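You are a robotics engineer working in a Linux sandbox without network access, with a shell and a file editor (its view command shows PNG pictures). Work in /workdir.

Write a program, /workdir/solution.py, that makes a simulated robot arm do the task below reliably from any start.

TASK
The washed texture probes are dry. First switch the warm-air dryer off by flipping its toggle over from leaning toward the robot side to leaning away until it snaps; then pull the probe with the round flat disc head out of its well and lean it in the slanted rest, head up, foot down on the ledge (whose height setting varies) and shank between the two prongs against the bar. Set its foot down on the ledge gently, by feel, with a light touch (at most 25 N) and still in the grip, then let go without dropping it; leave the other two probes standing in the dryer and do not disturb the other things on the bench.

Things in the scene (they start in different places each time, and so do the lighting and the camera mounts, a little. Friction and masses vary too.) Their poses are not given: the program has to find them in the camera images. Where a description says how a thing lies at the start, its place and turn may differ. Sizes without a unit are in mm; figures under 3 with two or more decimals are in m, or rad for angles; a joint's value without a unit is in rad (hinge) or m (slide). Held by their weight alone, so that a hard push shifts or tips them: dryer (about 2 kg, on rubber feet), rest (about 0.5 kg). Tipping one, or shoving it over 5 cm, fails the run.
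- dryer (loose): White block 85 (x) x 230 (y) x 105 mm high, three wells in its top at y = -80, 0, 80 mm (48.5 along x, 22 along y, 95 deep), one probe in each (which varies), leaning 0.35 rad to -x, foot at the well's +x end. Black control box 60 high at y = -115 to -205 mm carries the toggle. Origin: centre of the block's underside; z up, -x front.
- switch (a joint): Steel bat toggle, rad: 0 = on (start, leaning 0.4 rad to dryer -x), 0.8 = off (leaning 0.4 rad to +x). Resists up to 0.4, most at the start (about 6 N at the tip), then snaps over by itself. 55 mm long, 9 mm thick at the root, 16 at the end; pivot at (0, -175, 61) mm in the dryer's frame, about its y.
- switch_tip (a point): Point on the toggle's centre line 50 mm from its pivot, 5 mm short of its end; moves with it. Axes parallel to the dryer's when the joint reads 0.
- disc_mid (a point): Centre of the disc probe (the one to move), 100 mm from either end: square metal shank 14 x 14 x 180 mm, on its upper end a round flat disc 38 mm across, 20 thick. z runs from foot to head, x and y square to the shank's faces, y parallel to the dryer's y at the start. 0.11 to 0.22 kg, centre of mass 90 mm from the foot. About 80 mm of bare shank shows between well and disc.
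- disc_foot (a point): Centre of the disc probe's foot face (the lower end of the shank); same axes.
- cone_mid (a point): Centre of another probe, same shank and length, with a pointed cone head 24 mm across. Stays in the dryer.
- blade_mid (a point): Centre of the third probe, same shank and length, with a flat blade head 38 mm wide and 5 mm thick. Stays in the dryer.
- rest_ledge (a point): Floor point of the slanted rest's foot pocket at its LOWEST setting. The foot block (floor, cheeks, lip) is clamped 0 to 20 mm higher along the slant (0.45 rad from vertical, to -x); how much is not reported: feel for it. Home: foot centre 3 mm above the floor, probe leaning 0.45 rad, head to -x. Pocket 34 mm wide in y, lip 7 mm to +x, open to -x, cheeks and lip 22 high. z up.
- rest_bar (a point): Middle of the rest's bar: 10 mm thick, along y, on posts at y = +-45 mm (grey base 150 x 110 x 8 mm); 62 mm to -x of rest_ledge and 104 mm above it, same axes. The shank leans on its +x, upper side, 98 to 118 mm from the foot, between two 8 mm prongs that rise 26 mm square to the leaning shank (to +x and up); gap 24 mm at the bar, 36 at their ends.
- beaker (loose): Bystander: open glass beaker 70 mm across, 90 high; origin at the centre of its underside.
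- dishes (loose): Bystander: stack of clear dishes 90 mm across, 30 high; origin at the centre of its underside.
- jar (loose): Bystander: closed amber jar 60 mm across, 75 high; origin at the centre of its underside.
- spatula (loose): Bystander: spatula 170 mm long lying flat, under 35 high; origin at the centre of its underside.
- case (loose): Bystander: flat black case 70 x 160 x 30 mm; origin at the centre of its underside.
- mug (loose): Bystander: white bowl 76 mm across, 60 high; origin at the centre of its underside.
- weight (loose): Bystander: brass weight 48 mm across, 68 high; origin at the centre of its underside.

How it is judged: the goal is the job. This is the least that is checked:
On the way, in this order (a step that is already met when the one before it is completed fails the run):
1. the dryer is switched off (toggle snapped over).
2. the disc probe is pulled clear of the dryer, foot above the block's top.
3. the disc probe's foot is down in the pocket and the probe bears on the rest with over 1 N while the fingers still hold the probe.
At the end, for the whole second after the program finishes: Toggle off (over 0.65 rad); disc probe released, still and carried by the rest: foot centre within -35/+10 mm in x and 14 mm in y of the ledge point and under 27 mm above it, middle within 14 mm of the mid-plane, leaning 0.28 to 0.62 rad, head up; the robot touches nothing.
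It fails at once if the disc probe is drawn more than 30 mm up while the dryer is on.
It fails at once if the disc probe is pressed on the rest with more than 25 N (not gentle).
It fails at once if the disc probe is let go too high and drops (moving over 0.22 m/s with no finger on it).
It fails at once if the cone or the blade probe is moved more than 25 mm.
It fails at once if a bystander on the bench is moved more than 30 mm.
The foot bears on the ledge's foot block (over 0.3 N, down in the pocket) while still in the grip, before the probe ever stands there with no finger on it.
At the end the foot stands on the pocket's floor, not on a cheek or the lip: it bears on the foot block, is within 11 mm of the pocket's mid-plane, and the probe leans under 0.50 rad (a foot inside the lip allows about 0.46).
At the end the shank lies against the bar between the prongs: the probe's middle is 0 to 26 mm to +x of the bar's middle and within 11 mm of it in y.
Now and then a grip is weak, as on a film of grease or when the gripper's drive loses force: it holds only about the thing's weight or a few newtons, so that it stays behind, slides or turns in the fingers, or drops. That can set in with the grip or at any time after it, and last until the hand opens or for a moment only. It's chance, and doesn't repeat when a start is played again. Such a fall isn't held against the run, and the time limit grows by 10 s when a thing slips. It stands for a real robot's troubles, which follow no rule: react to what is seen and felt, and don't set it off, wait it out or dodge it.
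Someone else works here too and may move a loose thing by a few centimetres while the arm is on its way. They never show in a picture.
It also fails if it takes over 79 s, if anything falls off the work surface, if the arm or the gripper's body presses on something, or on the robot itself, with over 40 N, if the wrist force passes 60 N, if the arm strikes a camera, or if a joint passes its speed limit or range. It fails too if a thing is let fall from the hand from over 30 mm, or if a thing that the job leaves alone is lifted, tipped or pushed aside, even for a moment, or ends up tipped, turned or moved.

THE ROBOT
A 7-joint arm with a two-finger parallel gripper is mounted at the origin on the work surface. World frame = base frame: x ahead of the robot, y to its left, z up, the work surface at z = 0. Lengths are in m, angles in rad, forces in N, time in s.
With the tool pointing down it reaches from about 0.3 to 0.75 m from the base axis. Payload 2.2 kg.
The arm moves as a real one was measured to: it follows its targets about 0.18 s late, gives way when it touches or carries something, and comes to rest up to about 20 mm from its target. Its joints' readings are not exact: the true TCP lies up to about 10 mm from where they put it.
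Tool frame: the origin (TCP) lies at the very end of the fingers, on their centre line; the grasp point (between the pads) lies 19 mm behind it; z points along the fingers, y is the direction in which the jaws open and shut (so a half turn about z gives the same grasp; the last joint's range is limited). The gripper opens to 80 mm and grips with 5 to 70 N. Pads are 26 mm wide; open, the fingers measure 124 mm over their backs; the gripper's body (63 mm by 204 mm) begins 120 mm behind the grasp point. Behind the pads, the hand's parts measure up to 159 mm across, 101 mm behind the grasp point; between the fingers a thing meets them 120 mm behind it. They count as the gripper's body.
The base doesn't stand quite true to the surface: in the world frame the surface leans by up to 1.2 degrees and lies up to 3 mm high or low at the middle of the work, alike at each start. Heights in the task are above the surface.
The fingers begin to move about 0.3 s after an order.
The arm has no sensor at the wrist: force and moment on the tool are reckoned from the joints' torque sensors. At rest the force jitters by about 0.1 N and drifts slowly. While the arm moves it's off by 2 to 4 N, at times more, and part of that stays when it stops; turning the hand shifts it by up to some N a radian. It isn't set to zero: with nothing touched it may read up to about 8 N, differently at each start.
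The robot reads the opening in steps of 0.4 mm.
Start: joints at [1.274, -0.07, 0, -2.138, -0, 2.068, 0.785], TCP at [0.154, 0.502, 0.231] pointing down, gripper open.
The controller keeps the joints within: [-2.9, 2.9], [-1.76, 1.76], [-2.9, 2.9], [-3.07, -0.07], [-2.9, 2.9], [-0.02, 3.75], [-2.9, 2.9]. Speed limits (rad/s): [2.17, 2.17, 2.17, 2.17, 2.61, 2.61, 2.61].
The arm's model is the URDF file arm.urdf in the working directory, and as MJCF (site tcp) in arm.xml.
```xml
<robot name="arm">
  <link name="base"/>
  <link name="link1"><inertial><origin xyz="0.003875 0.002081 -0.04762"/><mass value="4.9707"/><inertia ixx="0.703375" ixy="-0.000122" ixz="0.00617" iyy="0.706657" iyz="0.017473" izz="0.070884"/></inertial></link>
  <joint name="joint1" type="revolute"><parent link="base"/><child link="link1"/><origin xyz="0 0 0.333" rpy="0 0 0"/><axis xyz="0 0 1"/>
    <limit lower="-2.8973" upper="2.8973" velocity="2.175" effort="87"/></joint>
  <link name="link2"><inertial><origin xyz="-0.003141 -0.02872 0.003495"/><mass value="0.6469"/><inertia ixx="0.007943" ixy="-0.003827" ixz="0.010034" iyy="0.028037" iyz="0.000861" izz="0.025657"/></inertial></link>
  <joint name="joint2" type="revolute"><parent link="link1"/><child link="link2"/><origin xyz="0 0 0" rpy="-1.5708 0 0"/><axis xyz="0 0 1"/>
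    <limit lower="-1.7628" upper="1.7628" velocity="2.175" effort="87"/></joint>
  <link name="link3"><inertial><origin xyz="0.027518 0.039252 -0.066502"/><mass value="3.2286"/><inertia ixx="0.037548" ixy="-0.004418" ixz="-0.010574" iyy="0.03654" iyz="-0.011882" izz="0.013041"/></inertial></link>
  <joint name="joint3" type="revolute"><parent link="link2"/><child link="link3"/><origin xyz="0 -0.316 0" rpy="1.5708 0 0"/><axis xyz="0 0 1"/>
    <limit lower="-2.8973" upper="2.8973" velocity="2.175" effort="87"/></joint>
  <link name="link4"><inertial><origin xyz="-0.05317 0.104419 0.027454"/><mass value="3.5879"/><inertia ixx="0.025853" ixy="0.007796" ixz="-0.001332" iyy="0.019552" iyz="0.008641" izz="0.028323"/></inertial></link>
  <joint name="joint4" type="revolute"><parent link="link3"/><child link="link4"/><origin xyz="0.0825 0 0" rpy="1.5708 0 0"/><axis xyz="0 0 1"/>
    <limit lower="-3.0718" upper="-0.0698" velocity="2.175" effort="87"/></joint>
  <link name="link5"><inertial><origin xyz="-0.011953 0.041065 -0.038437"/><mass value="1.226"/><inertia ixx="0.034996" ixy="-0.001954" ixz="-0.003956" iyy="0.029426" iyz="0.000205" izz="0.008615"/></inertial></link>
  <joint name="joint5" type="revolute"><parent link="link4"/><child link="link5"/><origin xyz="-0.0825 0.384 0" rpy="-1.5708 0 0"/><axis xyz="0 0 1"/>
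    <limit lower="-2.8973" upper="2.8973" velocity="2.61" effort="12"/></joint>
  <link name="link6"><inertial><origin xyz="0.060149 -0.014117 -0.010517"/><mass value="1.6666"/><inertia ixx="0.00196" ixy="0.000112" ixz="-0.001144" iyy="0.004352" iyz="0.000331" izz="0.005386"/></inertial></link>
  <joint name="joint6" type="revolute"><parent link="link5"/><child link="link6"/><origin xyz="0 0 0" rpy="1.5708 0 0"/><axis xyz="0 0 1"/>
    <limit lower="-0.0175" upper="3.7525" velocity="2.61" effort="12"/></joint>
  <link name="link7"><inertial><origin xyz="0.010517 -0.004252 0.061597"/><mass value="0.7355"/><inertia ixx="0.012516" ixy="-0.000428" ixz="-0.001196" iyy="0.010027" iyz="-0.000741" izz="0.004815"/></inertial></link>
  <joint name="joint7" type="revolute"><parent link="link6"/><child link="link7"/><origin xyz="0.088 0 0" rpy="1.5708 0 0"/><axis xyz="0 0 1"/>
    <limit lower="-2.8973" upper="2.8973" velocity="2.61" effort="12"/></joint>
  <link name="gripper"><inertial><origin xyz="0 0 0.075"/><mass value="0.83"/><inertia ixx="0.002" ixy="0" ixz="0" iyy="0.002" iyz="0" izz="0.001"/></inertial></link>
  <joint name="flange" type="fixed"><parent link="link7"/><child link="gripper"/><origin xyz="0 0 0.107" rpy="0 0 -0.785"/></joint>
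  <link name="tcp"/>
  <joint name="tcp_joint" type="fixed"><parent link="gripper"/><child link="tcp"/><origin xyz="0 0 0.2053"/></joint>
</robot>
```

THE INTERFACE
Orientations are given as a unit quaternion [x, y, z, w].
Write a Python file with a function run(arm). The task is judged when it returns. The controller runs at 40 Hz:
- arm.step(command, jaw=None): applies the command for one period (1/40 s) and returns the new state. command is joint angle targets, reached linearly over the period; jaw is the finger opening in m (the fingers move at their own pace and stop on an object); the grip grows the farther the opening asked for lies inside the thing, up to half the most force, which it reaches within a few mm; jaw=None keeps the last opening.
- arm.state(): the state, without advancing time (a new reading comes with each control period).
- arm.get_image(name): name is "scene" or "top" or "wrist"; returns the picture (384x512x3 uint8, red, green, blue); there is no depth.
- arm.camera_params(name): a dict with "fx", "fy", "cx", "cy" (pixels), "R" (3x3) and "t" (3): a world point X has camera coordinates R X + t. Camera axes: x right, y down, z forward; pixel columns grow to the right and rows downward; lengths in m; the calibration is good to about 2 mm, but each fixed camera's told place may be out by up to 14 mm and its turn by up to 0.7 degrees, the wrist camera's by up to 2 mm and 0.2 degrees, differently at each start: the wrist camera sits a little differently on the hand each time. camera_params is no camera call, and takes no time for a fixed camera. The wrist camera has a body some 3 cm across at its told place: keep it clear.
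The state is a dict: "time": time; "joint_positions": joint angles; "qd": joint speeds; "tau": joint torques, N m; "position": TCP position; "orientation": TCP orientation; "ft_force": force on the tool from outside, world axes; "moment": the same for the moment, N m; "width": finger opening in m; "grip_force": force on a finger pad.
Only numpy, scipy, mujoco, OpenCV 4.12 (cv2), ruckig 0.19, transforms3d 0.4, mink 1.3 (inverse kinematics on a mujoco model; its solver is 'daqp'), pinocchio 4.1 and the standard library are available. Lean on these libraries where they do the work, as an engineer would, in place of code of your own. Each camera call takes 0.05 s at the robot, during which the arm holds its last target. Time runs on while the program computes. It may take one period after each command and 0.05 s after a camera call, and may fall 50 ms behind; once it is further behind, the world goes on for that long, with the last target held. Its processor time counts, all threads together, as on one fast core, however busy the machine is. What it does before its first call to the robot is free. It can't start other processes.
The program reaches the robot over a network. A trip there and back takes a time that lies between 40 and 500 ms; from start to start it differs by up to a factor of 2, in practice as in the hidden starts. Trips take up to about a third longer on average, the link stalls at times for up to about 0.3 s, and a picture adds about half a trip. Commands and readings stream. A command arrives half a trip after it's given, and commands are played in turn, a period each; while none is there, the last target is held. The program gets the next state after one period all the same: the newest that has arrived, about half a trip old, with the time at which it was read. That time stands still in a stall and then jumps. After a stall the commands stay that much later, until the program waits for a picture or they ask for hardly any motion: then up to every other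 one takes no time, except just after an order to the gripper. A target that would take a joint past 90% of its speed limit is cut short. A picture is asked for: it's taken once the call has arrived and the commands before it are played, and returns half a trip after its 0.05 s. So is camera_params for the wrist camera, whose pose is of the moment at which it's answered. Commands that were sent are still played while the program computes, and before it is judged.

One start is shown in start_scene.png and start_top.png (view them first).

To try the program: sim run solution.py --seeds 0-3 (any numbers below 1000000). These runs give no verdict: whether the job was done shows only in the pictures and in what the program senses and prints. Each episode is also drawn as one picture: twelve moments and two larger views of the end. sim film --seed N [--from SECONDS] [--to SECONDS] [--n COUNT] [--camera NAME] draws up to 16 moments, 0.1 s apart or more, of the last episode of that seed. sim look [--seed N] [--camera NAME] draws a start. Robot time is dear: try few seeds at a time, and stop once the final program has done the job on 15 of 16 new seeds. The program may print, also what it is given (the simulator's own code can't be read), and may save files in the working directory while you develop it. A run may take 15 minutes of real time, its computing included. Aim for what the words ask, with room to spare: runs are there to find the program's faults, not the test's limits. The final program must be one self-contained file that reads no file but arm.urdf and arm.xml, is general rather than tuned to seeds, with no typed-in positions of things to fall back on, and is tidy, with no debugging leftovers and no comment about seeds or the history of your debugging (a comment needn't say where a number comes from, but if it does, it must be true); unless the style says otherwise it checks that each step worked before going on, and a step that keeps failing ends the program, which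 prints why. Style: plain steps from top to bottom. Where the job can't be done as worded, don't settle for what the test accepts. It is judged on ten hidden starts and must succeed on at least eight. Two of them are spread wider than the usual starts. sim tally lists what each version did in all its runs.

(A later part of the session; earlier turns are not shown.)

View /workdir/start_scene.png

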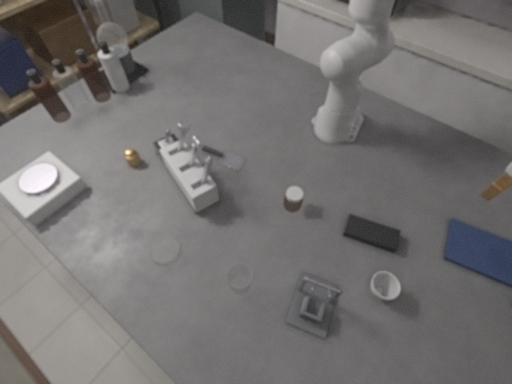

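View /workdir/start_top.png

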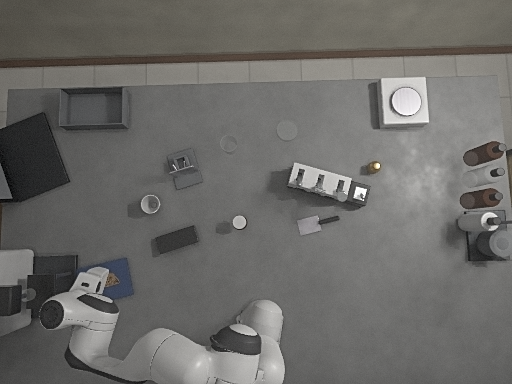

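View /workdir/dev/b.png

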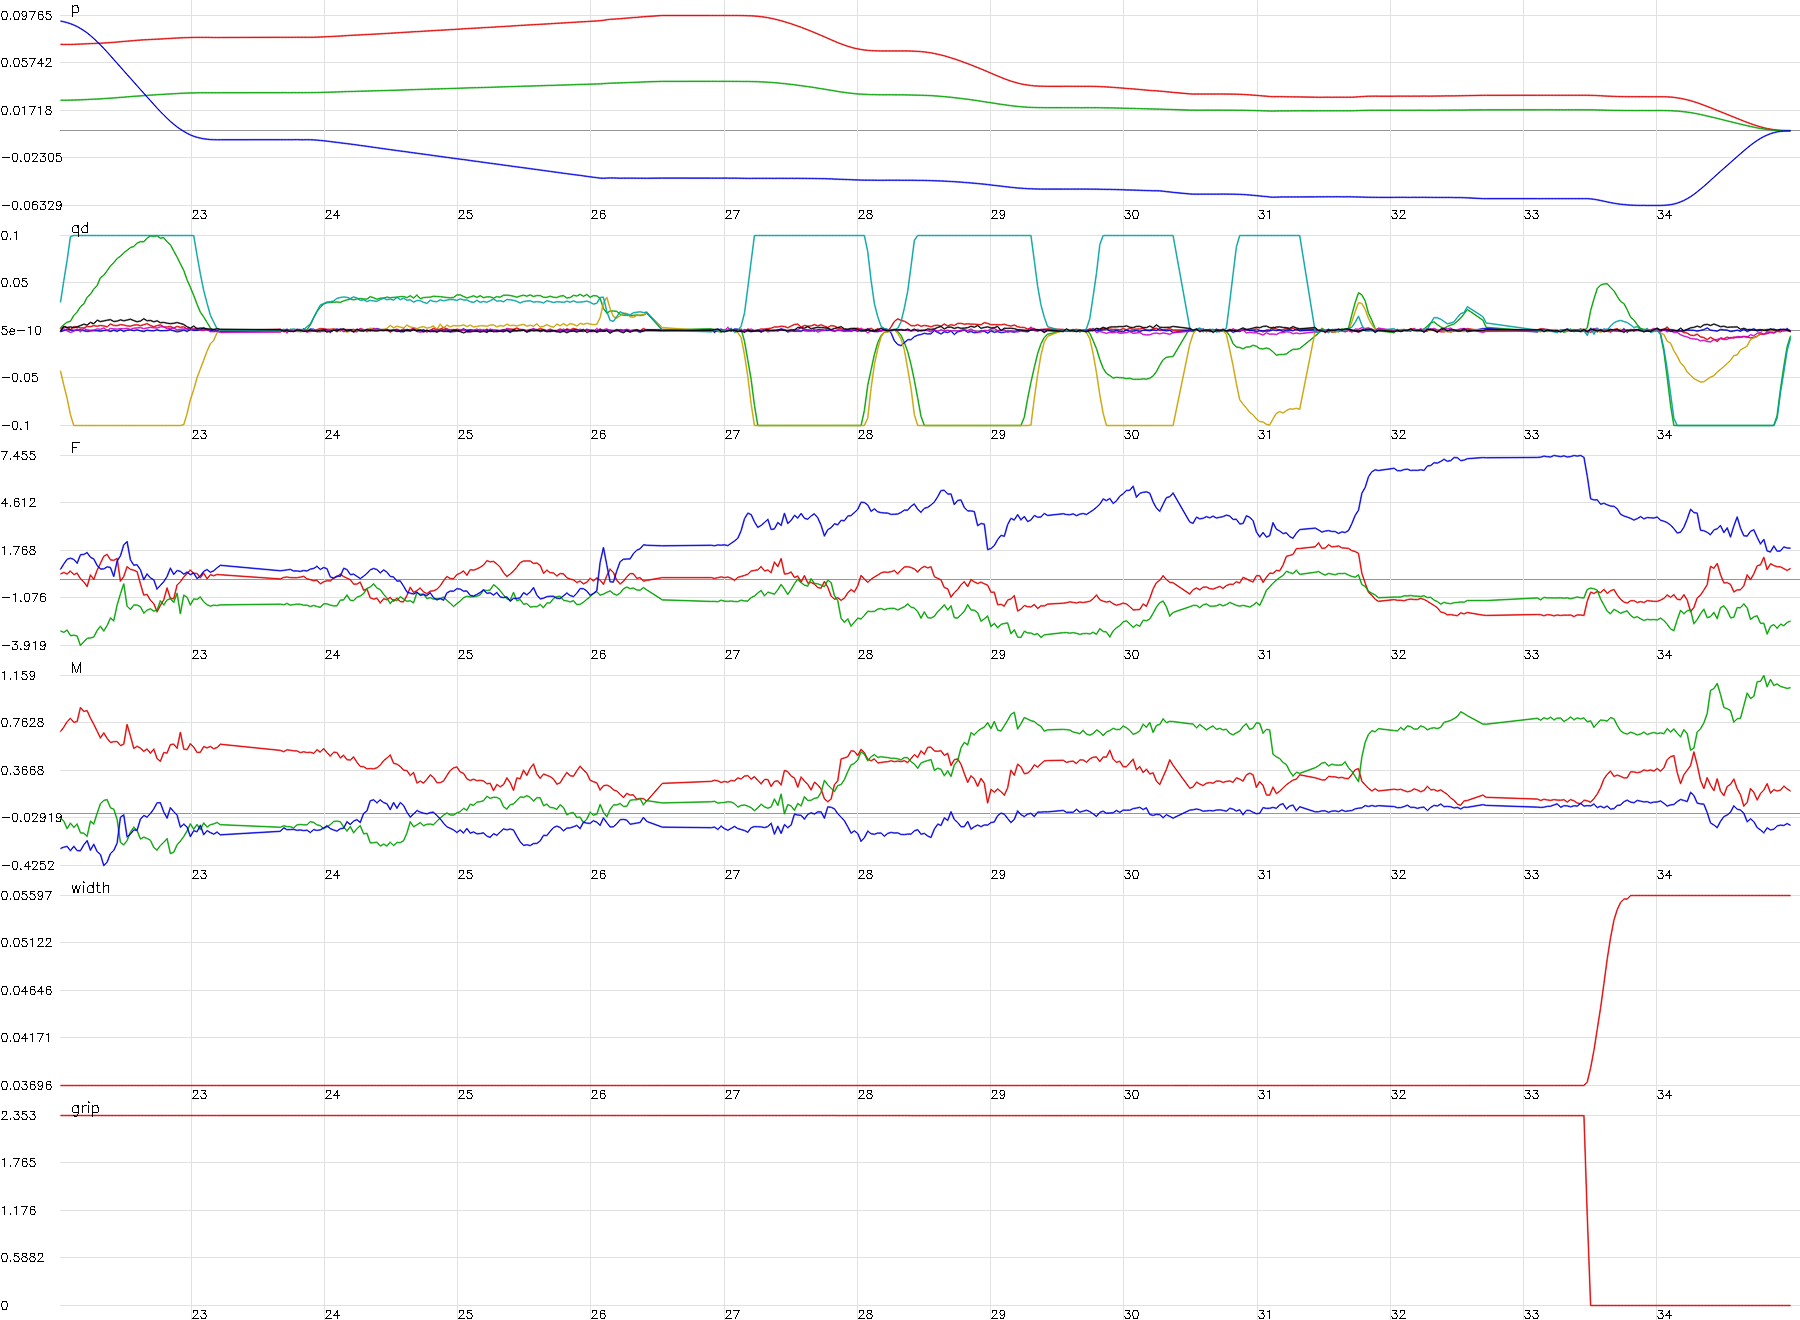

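```bash
cd /workdir && cp dev/p2.py dev/p2_dev.py && sed -i '/# DEV$/d' dev/p2.py && cat dev/p1.py dev/p2.py > solution.py && awk 'length>120{print FILENAME": "FNR": "length}' solution.py; python3 -m pyflakes solution.py 2>&1 | head; python3 - <<'EOF'
import ast,re,collections
src=open('solution.py').read()
names=collections.Counter(re.findall(r'[A-Za-z_]\w*',src))
t=ast.parse(src)
for n in ast.walk(t):
    if isinstance(n,(ast.FunctionDef,ast.ClassDef)) and names[n.name]<2: print('unused',n.name)
    if isinstance(n,ast.Name) and isinstance(n.ctx,ast.Store) and names[n.id]<2: print('unused',n.id)
    if isinstance(n,ast.FunctionDef):
        st={m.id for m in ast.walk(n) if isinstance(m,ast.Name) and isinstance(m.ctx,ast.Store)}|{a.arg for a in n.args.args}
        ld={m.id for m in ast.walk(n) if isinstance(m,ast.Name) and isinstance(m.ctx,ast.Load)}
        if st-ld-{'_'}: print(n.name,st-ld-{'_'})
EOF
wc -l solution.py; sed -n '/^# ------.* the job/,$p' solution.py
```

```text
890 solution.py
# ---------------------------------------------------------------- the job
TRIES = 4
WORKSPACE = (530, 0), (300, 540), 4  # the bench within the arm's reach, as search() takes it: centre, reach, cell
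JAW_PUSH, JAW_OPEN, JAW_GRIP, JAW_SWIVEL = 0.004, 0.056, 0.020, 0.0363
PROBE_WEIGHT = 1.6
CARRY_HEIGHT = 160
TOUCH_LEAN = 0.27
# The hand holds the disc at an angle to the shank, which keeps foot, pocket and bar in the camera's view.
GRIP_ANGLE = 0.3
GRIP_DEPTH = 22


def tool(frame, x=0.0, y=0.0, z=0.0, tilt=0.0, roll=0.0):
    """The tool pointing down at a point of a frame, tilted toward the frame's +x and +y."""
    return frame @ at(x, y, z, pitch=-tilt, roll=np.pi + roll)


def in_hand(x=0.0, depth=GRIP_DEPTH, angle=GRIP_ANGLE):
    """A held probe in the tool's frame."""
    return at(x, 0, -depth, pitch=angle, roll=np.pi)


def angle_in_hand(held):
    return np.arctan2(-held[0, 2], -held[2, 2])


def in_well(foot=17.7, side=0.0):
    """A probe in the middle well: its foot that far along it, its shank on the rim, its head to the side."""
    return at(foot, 0, 12.4, pitch=-np.arctan2(foot + 16.8, 92.6), roll=-side / 190) @ inv(FOOT)


def in_rest(setting=10.0, short=0.0, side=0.0):
    """A probe in the rest: the ledge at that setting, its foot that far short of the lip, its shank on the bar."""
    foot = LEDGE @ at(-setting * np.sin(SLANT) - short, 0, setting * np.cos(SLANT) + 3)
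    x, _, z = offset(foot, BAR)
    return foot @ at(pitch=np.arctan2(x, z) + np.arcsin(12 / np.hypot(x, z)), roll=-side / 190) @ inv(FOOT)


# The ways the probe may stand at the start, and the ways it may be found after a slip.
AT_START = np.array([in_well(side=side) for side in range(-8, 9)])
BACK_IN_WELL = np.array([at(yaw=turn) @ in_well(foot, side) for turn, foot, side
                         in product((0, np.pi), np.arange(-17, 18, 0.7), np.arange(-15, 16, 1.5))])
FALLEN_IN_REST = np.array([in_rest(*way) for way in product(range(0, 21, 4), range(0, 31), range(-12, 13, 2))])
SLIPPED_IN_HAND = np.array([in_hand(*way) for way
                            in product(range(-9, 10, 2), range(0, 47, 2), np.arange(-0.2, 0.7, 0.025))])


class Thing:
    """The dryer or the rest, and where it was last seen."""

    def __init__(self, name, edges, pose):
        self.name, self.edges, self.pose = name, edges, pose

    def locate(self, view):
        """Find it again, for someone may have moved it. Returns how far it is from where it was, in mm."""
        last = at(*self.pose[:2, 3] / MM, yaw=yaw_of(self.pose))
        for reach in (60, 130):
            yaws = yaw_of(last) + np.arange(-0.24, 0.25, 0.04) * reach / 60
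            found = search(view, self.edges, last[:2, 3] / MM, (reach, reach), 2, yaws)[0]
            starts = [last, found, found @ at(5), found @ at(-5)]
            pose, rating = best_fit(view, starts, self.edges, (5, 5, 1.5, 0.003, 0.003, 0.03), favour=0.03)
            shift = norm(offset(last, pose)[:2])
            # The hand may hide most of it; less has to show to confirm that it has stayed put.
            if rating > (0.12 if shift < 5 else 0.2):
                self.pose = pose
                return shift
        raise Failure(f"the {self.name} is not to be seen")


class Job:
    def __init__(self, robot):
        self.robot = robot
        self.first_view = self.dryer = self.rest = self.well = self.other_wells = self.held = None

    def say(self, text):
        print(f"{self.robot.state['time']:5.1f} s  {text}")

    def see(self, thing):
        view = self.robot.look()
        thing.locate(view)
        return view

    # ---- finding the things and switching off

    def survey(self):
        """Find the dryer and the rest in the top view, anywhere within the arm's reach."""
        self.first_view = self.robot.look("top")
        view = copy.deepcopy(self.first_view)
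        dryer = search(view, DRYER, *WORKSPACE, np.arange(-1.6, 1.61, 0.06))[0]
        view.hide(box(dryer, (-50, 50), (-215, 125), (0, 105)))
        rest = search(view, REST_AFAR, *WORKSPACE, np.arange(-1.6, 1.61, 0.08))[0]
        self.dryer, self.rest = Thing("dryer", DRYER, dryer), Thing("rest", REST, rest)
        self.say(f"dryer near {dryer[:2, 3].round(2)}, rest near {rest[:2, 3].round(2)}")

    def find_disc(self):
        """Tell the three heads apart: which order of disc, blade and cone fits the wrist view best?"""
        self.robot.hold(jaw=JAW_PUSH)
        ratings = np.zeros((3, 3))
        for x, tilt in ((-110, 0.35), (-60, 0.1), (-90, 0.2)):
            self.robot.move(tool(self.dryer.pose, x, -10, 270, tilt), 500, straight=False)
            view = self.see(self.dryer)
            for k, well in enumerate(WELLS):
                poses = [self.dryer.pose @ at(dx, well) @ AT_START for dx in range(-2, 3)]
                ratings[:, k] += [rate(view, poses, head).max() for head in (DISC, BLADE, CONE)]
            totals = [max(ratings[(0, 1, 2), order].sum() for order in permutations(range(3)) if order[0] == k)
                      for k in range(3)]
            lead = max(totals) - np.median(totals)
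            if lead > 0.3:
                y = WELLS[np.argmax(totals)]
                self.well, self.other_wells = at(y=y), [at(y=other) for other in WELLS if other != y]
                self.say(f"the disc probe is in the well at y = {y} mm (lead {lead:.2f})")
                return
        raise Failure("cannot tell which probe has the disc")

    def switch_off(self):
        """Push the toggle past its middle with the closed fingers, the hand leaning away from the probes."""
        robot, dryer = self.robot, self.dryer

        def finger(x, z):
            return tool(dryer.pose, x, -170 - 0.2 * (z - 82), z, tilt=0.12, roll=0.25)

        def is_at(T):
            return norm(offset(T, robot.tcp)) < 6

        robot.glide(finger(-55, 245), 300)
        robot.move(finger(-50, 135), 250, robot.bump(12))
        self.see(dryer)
        for _ in range(TRIES):
            if not is_at(finger(-50, 135)):
                robot.move(finger(-50, 135))
            robot.move(finger(-46, 82), 100, robot.bump())
            self.see(dryer)
            if is_at(finger(-46, 82)):
                blocked = robot.bump(16)
                robot.glide(finger(14, 82), 30, lambda: offset(dryer.pose, robot.tcp)[0] > -12 or blocked(), ramp=0.2)
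                robot.move(finger(-50, 135))
            else:
                robot.move(at(z=55) @ robot.target)
            view = self.see(dryer)
            ends = [dryer.pose @ at(0, -175, 61, pitch=lean) @ at(z=47, pitch=-lean) for lean in (-0.4, 0.4)]
            on, off = (best_fit(view, [end], TOGGLE_END, (1, 1, 0, 0, 0, 0))[1] for end in ends)
            if off > max(on + 0.08, 0.2):
                self.say(f"the dryer is off (toggle rated {off:.2f} off, {on:.2f} on)")
                robot.glide(finger(-55, 250), 300)
                return
        raise Failure("the toggle did not snap over")

    # ---- holding the probe

    @property
    def probe(self):
        return self.robot.tcp @ self.held

    def close_on_disc(self):
        """Close the fingers. True if they hold something of the disc's width, firmly."""
        self.robot.hold(0.65, JAW_GRIP)
        self.robot.settle()
        state = self.robot.state
        self.say(f"gripped {state['width'] / MM:.1f} mm with {state['grip_force']:.0f} N")
        return 0.031 < state["width"] < 0.040 and state["grip_force"] > 20

    def let_go(self):
        self.robot.load = 0.0
        self.robot.hold(0.7, JAW_OPEN)

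    def lost(self):
        return self.robot.state["width"] < 0.030

    def carry(self, T, speed, until=lambda: False, straight=True, stop=True):
        """Move with the probe in hand. True if until() cut the motion short."""
        go = self.robot.move if stop else self.robot.glide
        stopped = go(T, speed, lambda: self.lost() or until(), straight=straight)
        if self.lost():
            raise Dropped
        return stopped

    def see_held(self, favour=0.08):
        """Look how the probe lies in the fingers now. Returns the view with the probe hidden."""
        view, tcp = self.robot.look(), self.robot.tcp
        if self.lost():
            raise Dropped
        # Even a firm grip lets the probe turn a little when it is pressed on something.
        starts = [self.probe @ at(pitch=turn) for turn in (0, -0.025, 0.025)]
        firm, rating = best_fit(view, starts, PROBE, (0.5, 1, 0.5, 0, 0.01, 0), favour=0.02)
        self.held[:3, :3], self.held[1, 3] = (inv(tcp) @ firm)[:3, :3], offset(tcp, firm)[1] * MM
        # Sliding across the pads looks much like sliding along them, but is the less likely.
        ways = tcp @ at(y=self.held[1, 3] / MM) @ SLIPPED_IN_HAND
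        across = np.abs(SLIPPED_IN_HAND[:, 0, 3] - self.held[0, 3]) / MM
        start = ways[np.argmax(rate(view, ways, PROBE[::2]) - 0.012 * across)]
        slipped, better = best_fit(view, [start], PROBE, (0.7, 0.3, 1.5, 0, 0.03, 0))
        if better > rating + favour:
            self.held = inv(tcp) @ slipped
            self.say(f"the disc now lies {-self.held[2, 3] / MM:.0f} mm deep in the fingers, "
                     f"at {angle_in_hand(self.held):.2f} rad")
        view.hide(box(self.probe, (-8, 8), (-9, 9), (-192, 0)))
        view.hide(box(self.probe, (-20, 20), (-21, 21), (-10, 10)))
        return view

    def foot_at(self, frame, x, y, z):
        """The tool's pose, about upright, that puts the held probe's foot at a point of a frame."""
        upright = tool(np.eye(4), tilt=min(0.0, TOUCH_LEAN - angle_in_hand(self.held)))
        return frame @ at(*np.array([x, y, z]) - (upright @ self.held @ FOOT)[:3, 3] / MM) @ upright

    # ---- taking the probe

    def grip_standing(self, holder, likeliest, ways, least_rating):
        """Grip the disc of a probe that stands in the holder in one of these ways. False if none is seen."""
        robot, standing = self.robot, likeliest

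        def grasp(back=0.0):
            return holder.pose @ standing @ inv(in_hand()) @ at(z=-back)

        robot.hold(jaw=JAW_OPEN)
        for _ in range(2 * TRIES):
            robot.move(grasp(70), 250, straight=False)
            view = self.see(holder)
            starts = holder.pose @ np.array([standing, ways[rate(view, holder.pose @ ways, PROBE_TOP).argmax()]])
            probe, rating = best_fit(view, starts, PROBE_TOP, (1.5, 1.5, 1, 0, 0, 0), favour=0.05)
            standing = inv(holder.pose) @ probe
            if rating < least_rating:
                return False
            if norm(offset(grasp(70), robot.tcp)) > 7:
                continue
            robot.move(grasp(), 80, robot.bump())
            self.see(holder)
            if norm(offset(grasp(), robot.tcp)) < 5:
                held = inv(robot.tcp) @ holder.pose @ standing
                if self.close_on_disc():
                    self.held = in_hand(held[0, 3] / MM, -held[2, 3] / MM, angle_in_hand(held))
                    robot.load = PROBE_WEIGHT
                    return True
                self.let_go()
            robot.glide(robot.target @ at(z=-70), 120)
        raise Failure("cannot get a grip on the disc")

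    def draw_out(self):
        """Pull the probe out of its well, a little steeper than it leans so that it comes off the rim."""
        self.carry(at(*135 * (0.85 * self.probe[:3, 2] + [0, 0, 0.15])) @ self.robot.target, 110, self.robot.bump(15))
        self.see_held()
        if offset(self.dryer.pose, self.probe @ FOOT)[2] < 107:
            raise Failure("the probe is stuck in its well")
        self.say("the probe is clear of the dryer")

    def pass_other_probes(self):
        """Out in front of the other two probes, and along to the dryer's end on the rest's side."""
        dryer = self.dryer.pose
        x, z = offset(dryer, self.probe)[0], offset(dryer, self.probe @ FOOT)[2]
        self.carry(at(*dryer[:3, :3] @ [-145 - x, 0, CARRY_HEIGHT - z]) @ self.robot.target, 150, stop=False)
        end = 150 * np.sign(offset(dryer, self.rest.pose)[1])
        self.carry(self.foot_at(dryer, -95, end, CARRY_HEIGHT), 250, straight=False, stop=False)

    def take(self):
        if not self.grip_standing(self.dryer, self.well @ in_well(), self.well @ AT_START, 0.2):
            raise Failure("the disc is not where it was seen")
        self.draw_out()
        self.pass_other_probes()

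    # ---- seating the probe

    def over_pocket(self, height):
        """The foot that high over the lowest ledge; the last 50 mm run along the slant, a little short of the lip."""
        return self.foot_at(self.rest.pose @ LEDGE, -5 - min(height, 50) * np.tan(SLANT), 0, height + 2)

    def line_up(self):
        """By sight, bring the foot to just above the pocket. False if that has to start over."""
        robot = self.robot
        for _ in range(TRIES):
            self.carry(self.over_pocket(CARRY_HEIGHT - 10), 250, straight=False)
            self.rest.locate(self.see_held())
            if norm(offset(self.over_pocket(CARRY_HEIGHT - 10), robot.tcp)) < 14:
                break
        for _ in range(TRIES):
            blocked = self.carry(self.over_pocket(48), 100, robot.bump())
            shift = self.rest.locate(self.see_held())
            if blocked or shift > 10:
                return False
            if norm(offset(self.over_pocket(48), robot.tcp)) < 3:
                break
        return norm(offset(self.over_pocket(48), robot.tcp)) < 6

    def still_in_pocket(self):
        """Look: has the rest stayed put, and is the foot between the cheeks at a ledge's height?"""
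        shift = self.rest.locate(self.see_held())
        x, y, z = offset(self.rest.pose @ LEDGE, self.probe @ FOOT)
        return shift < 8 and abs(x + z * np.tan(SLANT)) < 16 and abs(y) < 8 and -6 < z < 28

    def press_down(self, T, speed, newtons):
        """Feel for the ledge. True if the foot bears on it, even if a weak grip lets the probe slide up."""
        depth = -self.held[2, 3] / MM
        felt = self.robot.feel(T, speed, newtons)
        return self.still_in_pocket() and (felt or -self.held[2, 3] / MM > depth + 4)

    def set_foot_down(self):
        return self.press_down(self.over_pocket(-14), 18, 2.5)

    def lean_on_bar(self):
        """Turn the probe about its foot until the bar is felt. True if foot and shank both bear."""
        robot = self.robot
        heel = self.probe @ FOOT @ at(-7)
        x, _, z = offset(heel, self.rest.pose @ BAR)
        to_bar = np.arctan2(-x, z) - np.arcsin(5 / np.hypot(x, z))
        upright = at(z=-3) @ robot.tcp

        def leaning(turn):
            return heel @ at(pitch=-turn) @ inv(heel) @ upright

        robot.load = 0.0
        for turn in np.linspace(0, to_bar - 0.035, 2 + int(abs(to_bar) / 0.25))[1:]:
            robot.glide(leaning(turn), 40)
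        robot.settle()
        felt = robot.feel(leaning(to_bar + 0.09), 15, 1.5)
        bears = self.press_down(at(*-12 * self.probe[:3, 2]) @ robot.target, 15, 1.5)
        x, y, _ = offset(self.probe, self.rest.pose @ BAR)
        gap = -x - 12
        return bears and gap < (6 if felt else 3) and abs(y) < 7

    def lift_from_rest(self):
        """Stop pressing and lift nearly straight up, which takes the probe off both bar and lip."""
        self.robot.glide(at(z=3) @ self.robot.tcp, 80)
        self.robot.load = PROBE_WEIGHT
        self.carry(at(*30 * (0.3 * self.probe[:3, 2] + [0, 0, 0.7])) @ self.robot.target, 80, stop=False)
        height = offset(self.rest.pose, self.robot.target @ self.held @ FOOT)[2]
        self.carry(at(z=CARRY_HEIGHT - height) @ self.robot.target, 150, stop=False)

    def seat_in_rest(self):
        for _ in range(TRIES):
            if self.line_up() and self.set_foot_down() and self.lean_on_bar():
                self.say("the foot bears on the ledge and the shank on the bar")
                return
            self.say("not seated; lifting the probe to try again")
            self.lift_from_rest()
        raise Failure("cannot seat the probe in the rest")

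    def release(self):
        probe = self.probe
        self.let_go()
        self.robot.move(self.robot.tcp @ at(z=-70), 100)
        poses = [probe @ at(*shift) for shift in product(range(-6, 7), range(-6, 7), (-3, 0, 3))]
        rating = rate(self.robot.look(), poses, PROBE).max()
        if rating < 0.22:
            raise Failure("the probe did not stay in the rest")
        self.say(f"done: the probe leans in the rest (rated {rating:.2f})")

    # ---- after a slip

    def find_on_bench(self):
        """Park the arm, see what has changed in the top view, and check the likeliest places from close by."""
        robot, edges = self.robot, moved(LYING, PROBE_OUTLINE)
        robot.follow([robot.goal, robot.parked], 1.6)
        robot.settle()
        change = robot.look("top")
        change.grey -= self.first_view.grey
        for _ in range(3):
            guess = search(change, edges, *WORKSPACE, np.arange(-np.pi, np.pi, 0.05))[0]
            change.hide(box(guess, (-10, 190), (-15, 15), (10,)))
            x, y, _ = offset(np.eye(4), guess @ at(90))
            robot.move(tool(at(x, y, yaw=np.arctan2(y, x)), -50, 0, 260), 500, straight=False)
            view = robot.look()
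            starts = [search(view, edges, end[:2, 3] / MM, (60, 60), 2, yaw_of(end) + np.arange(-0.15, 0.16, 0.025))[0]
                      for end in (guess, guess @ at(180, yaw=np.pi))]
            probe, rating = best_fit(view, np.array(starts) @ LYING, PROBE_OUTLINE, (3, 3, 3, 0.03, 0.01, 0))
            if rating > 0.4:
                return probe
        raise Failure("the dropped probe is not to be found on the bench")

    def take_from_bench(self, probe):
        """Grip the lying probe's disc lightly and raise it, so that it swivels upright in the fingers."""
        robot = self.robot

        def disc():
            """At the disc's centre, level, with x toward the foot."""
            return at(*probe[:3, 3] / MM, yaw=np.arctan2(-probe[1, 2], -probe[0, 2]))

        for well in self.other_wells:
            x, y, _ = offset(disc(), self.dryer.pose @ well @ in_well())
            if -55 < x < 45 and abs(y) < 115:
                raise Failure("the dropped probe lies too close to the other probes")
        robot.move(tool(disc(), -5, 0, 240), 400, straight=False)
        robot.move(tool(disc(), -5, 0, 70), 200, robot.bump())
        view = robot.look()
        poses = [probe @ at(0, y, z, roll=turn)
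                 for y, z, turn in product(range(-6, 7), range(-6, 7), (-0.03, 0, 0.03))]
        start = poses[rate(view, poses, PROBE_OUTLINE).argmax()]
        probe = refine(view, start, PROBE_OUTLINE, (3, 2, 2, 0.02, 0.01, 0))
        robot.move(tool(disc(), -5, 0, -16), 80, robot.bump())
        robot.hold(0.8, JAW_SWIVEL)
        # The foot stays on the bench while the head swings up over it and the hand turns to meet the shank.
        foot, waypoints = disc() @ at(190, 0, -12), [robot.goal]
        for part in np.linspace(0.2, 1, 5):
            head = foot @ at(pitch=0.7 * part - 1.5) @ inv(FOOT)
            waypoints.append(robot.solve(head @ inv(in_hand(5, 16, 1.5 + (GRIP_ANGLE - 1.5) * part)), waypoints[-1]))
        robot.follow(waypoints, 2.2)
        if not self.close_on_disc():
            raise Dropped
        self.held, robot.load = in_hand(3, 11), PROBE_WEIGHT
        self.carry(at(z=CARRY_HEIGHT) @ robot.target, 150)
        self.see_held(favour=0)
        self.say("picked the probe up from the bench")

    def take_again(self):
        """Look for a slipped probe in its well or in the rest, if the hand is over one, else on the bench."""
        robot = self.robot
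        where = self.probe @ FOOT
        self.let_go()
        robot.glide(at(z=max(30, 260 - robot.target[2, 3] / MM)) @ robot.target, 250)
        if norm(offset(self.dryer.pose @ self.well, where)[:2]) < 70:
            if self.grip_standing(self.dryer, self.well @ in_well(), self.well @ BACK_IN_WELL, 0.36):
                self.draw_out()
                self.pass_other_probes()
                return
        elif norm(offset(self.rest.pose @ LEDGE, where)[:2]) < 70:
            if self.grip_standing(self.rest, in_rest(), FALLEN_IN_REST, 0.36):
                self.see_held(favour=0)
                self.lift_from_rest()
                return
        robot.glide(at(z=30) @ robot.target, 250)
        self.take_from_bench(self.find_on_bench())


def run(arm):
    job = Job(Robot(arm))
    try:
        job.survey()
        job.find_disc()
        job.switch_off()
        for attempt in range(TRIES):
            try:
                if attempt == 0:
                    job.take()
                else:
                    job.take_again()
                job.seat_in_rest()
                job.release()
                return
            except Dropped:
                job.say("the probe slipped out of the fingers")
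        raise Failure("the probe keeps slipping")
    except Failure as reason:
        job.say(f"stopped: {reason}")
```

```bash
cd /workdir && python3 - <<'EOF'
s=open('dev/p2.py').read()
def rep(a,b):
    global s
    assert s.count(a)==1,(s.count(a),a)
    s=s.replace(a,b)
rep('''JAW_PUSH, JAW_OPEN, JAW_GRIP, JAW_SWIVEL = 0.004, 0.056, 0.020, 0.0363
PROBE_WEIGHT = 1.6
CARRY_HEIGHT = 160
TOUCH_LEAN = 0.27
''','''JAW_PUSH, JAW_OPEN, JAW_GRIP, JAW_SWIVEL = 0.004, 0.056, 0.020, 0.0363  # m
PROBE_WEIGHT = 1.6  # N
CARRY_HEIGHT = 160  # of the foot, mm
TOUCH_LEAN = 0.27  # the foot is set down with the probe this steep, so that the shank is still clear of the bar
''')
rep('''GRIP_DEPTH = 22
''','''GRIP_DEPTH = 22  # of the disc's centre behind the fingertips, mm
''')
rep('''        self.carry(at(*135 * (0.85 * self.probe[:3, 2] + [0, 0, 0.15])) @ self.robot.target, 110, self.robot.bump(15))
        self.see_held()
        if offset(self.dryer.pose, self.probe @ FOOT)[2] < 107:
            raise Failure("the probe is stuck in its well")
        self.say("the probe is clear of the dryer")
''','''        snagged = self.robot.bump(15)

        def foot_height():
            return offset(self.dryer.pose, self.probe @ FOOT)[2]

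        for _ in range(TRIES):
            way = 0.85 * self.probe[:3, 2] + [0, 0, 0.15]
            self.carry(at(*way / way[2] * (140 - foot_height())) @ self.robot.target, 110, snagged)
            self.see_held()
            if foot_height() > 115:
                self.say("the probe is clear of the dryer")
                return
        raise Failure("the probe is stuck in its well")
''')
rep('''    def take(self):
''','''    def take(self):
        """Take the disc probe from its well and bring it out of the dryer's way."""
''')
rep('''    def set_foot_down(self):
''','''    def set_foot_down(self):
        """Creep down the slant, if need be to below the ledge's lowest setting."""
''')
rep('''        gap = -x - 12
''','''        gap = -x - 12  # between the bar's and the shank's surfaces
''')
rep('''    def seat_in_rest(self):
''','''    def seat_in_rest(self):
        """Foot first, then shank. If a check fails on the way, lift the probe and start over."""
''')
rep('''                self.say("the foot bears on the ledge and the shank on the bar")
''','''                height = offset(self.rest.pose @ LEDGE, self.probe @ FOOT)[2] - 3
                self.say(f"the foot bears on the ledge, {height:.0f} mm above its lowest, and the shank on the bar")
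''')
rep('''    def release(self):
''','''    def release(self):
        """Open the fingers, back away and see that the probe is still where it was let go."""
''')
open('dev/p2.py','w').write(s)
EOF
cat dev/p1.py dev/p2.py > solution.py && awk 'length>120{print FILENAME": "FNR": "length}' solution.py; sim run solution.py --seeds 100-103 | tee dev/runs/final_100.txt
```

```text
seed 100: ran (37.18 s, 1.63 s of it while the program computed)
  peaks (forces smoothed over 0.04 s; joint_speed as a share of its limit): {'wrist_N': 9.85, 'joint_speed': 0.6}
  printed:
      0.2 s  dryer near [ 0.64 -0.24], rest near [0.45 0.31]
      3.2 s  the disc probe is in the well at y = 0 mm (lead 0.83)
     10.6 s  the dryer is off (toggle rated 0.36 off, -0.03 on)
     15.8 s  gripped 34.8 mm with 35 N
     17.8 s  the probe is clear of the dryer
     33.5 s  the foot bears on the ledge, 9 mm above its lowest, and the shank on the bar
     35.8 s  done: the probe leans in the rest (rated 0.54)
seed 101: ran (34.48 s, 1.47 s of it while the program computed)
  peaks (forces smoothed over 0.04 s; joint_speed as a share of its limit): {'wrist_N': 10.25, 'joint_speed': 0.6}
  printed:
      0.2 s  dryer near [ 0.51 -0.25], rest near [0.57 0.22]
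      3.3 s  the disc probe is in the well at y = 80 mm (lead 0.54)
     10.8 s  the dryer is off (toggle rated 0.55 off, 0.02 on)
     16.1 s  gripped 34.8 mm with 35 N
     18.0 s  the probe is clear of the dryer
     30.8 s  the foot bears on the ledge, 9 mm above its lowest, and the shank on the bar
     33.1 s  done: the probe leans in the rest (rated 0.51)
seed 102: ran (39.6 s, 1.74 s of it while the program computed)
  peaks (forces smoothed over 0.04 s; joint_speed as a share of its limit): {'wrist_N': 11.18, 'joint_speed': 0.61}; upsets: ['rest was moved 26 mm at 23.0 s']
  printed:
      0.2 s  dryer near [ 0.53 -0.03], rest near [0.5  0.32]
      2.6 s  the disc probe is in the well at y = 0 mm (lead 0.68)
     10.2 s  the dryer is off (toggle rated 0.46 off, 0.04 on)
     15.2 s  gripped 34.8 mm with 35 N
     17.2 s  the probe is clear of the dryer
     23.6 s  not seated; lifting the probe to try again
     35.9 s  the foot bears on the ledge, 9 mm above its lowest, and the shank on the bar
     38.3 s  done: the probe leans in the rest (rated 0.52)
seed 103: ran (41.49 s, 1.57 s of it while the program computed)
  peaks (forces smoothed over 0.04 s; joint_speed as a share of its limit): {'wrist_N': 10.12, 'joint_speed': 0.59}; upsets: ['rest was moved 18 mm at 23.7 s']
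  printed:
      0.2 s  dryer near [ 0.47 -0.  ], rest near [0.59 0.3 ]
      2.7 s  the disc probe is in the well at y = -80 mm (lead 0.93)
     10.3 s  the dryer is off (toggle rated 0.58 off, 0.06 on)
     15.0 s  gripped 34.8 mm with 35 N
     17.0 s  the probe is clear of the dryer
     24.5 s  not seated; lifting the probe to try again
     37.9 s  the foot bears on the ledge, -1 mm above its lowest, and the shank on the bar
     40.2 s  done: the probe leans in the rest (rated 0.55)
seed 100 drawn, picture: /workdir/pics/film_21_100.png
seed 101 drawn, picture: /workdir/pics/film_21_101.png
seed 102 drawn, picture: /workdir/pics/film_21_102.png
seed 103 drawn, picture: /workdir/pics/film_21_103.png
4 run
```

View /workdir/pics/film_21_103.png

```bash
cd /workdir && cat > dev/ends.py <<'EOF'
import sys,cv2,numpy as np,glob
I=[]
for s in sys.argv[1:]:
    f=sorted(glob.glob(f'pics/film_*_{s}.png'),key=lambda n:int(n.split('_')[1]))[-1]
    im=cv2.imread(f);w=im[675:,:600];t=im[675:,600:]
    a=cv2.resize(w[110:310,210:410],(450,450),interpolation=cv2.INTER_CUBIC);a=np.clip((a.astype(float)-30)*1.4,0,255).astype(np.uint8)
    b=cv2.resize(t[90:360,120:480],(600,450),interpolation=cv2.INTER_CUBIC)
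    o=np.hstack([a,b]);cv2.putText(o,s,(5,25),0,0.8,(0,255,255),2);I.append(o)
I+=[I[0]*0]*(len(I)%2)
cv2.imwrite('dev/c.png',np.vstack([np.hstack(I[i:i+2]) for i in range(0,len(I),2)]))
EOF
python3 dev/ends.py 100 101 102 103
```

View /workdir/dev/c.png

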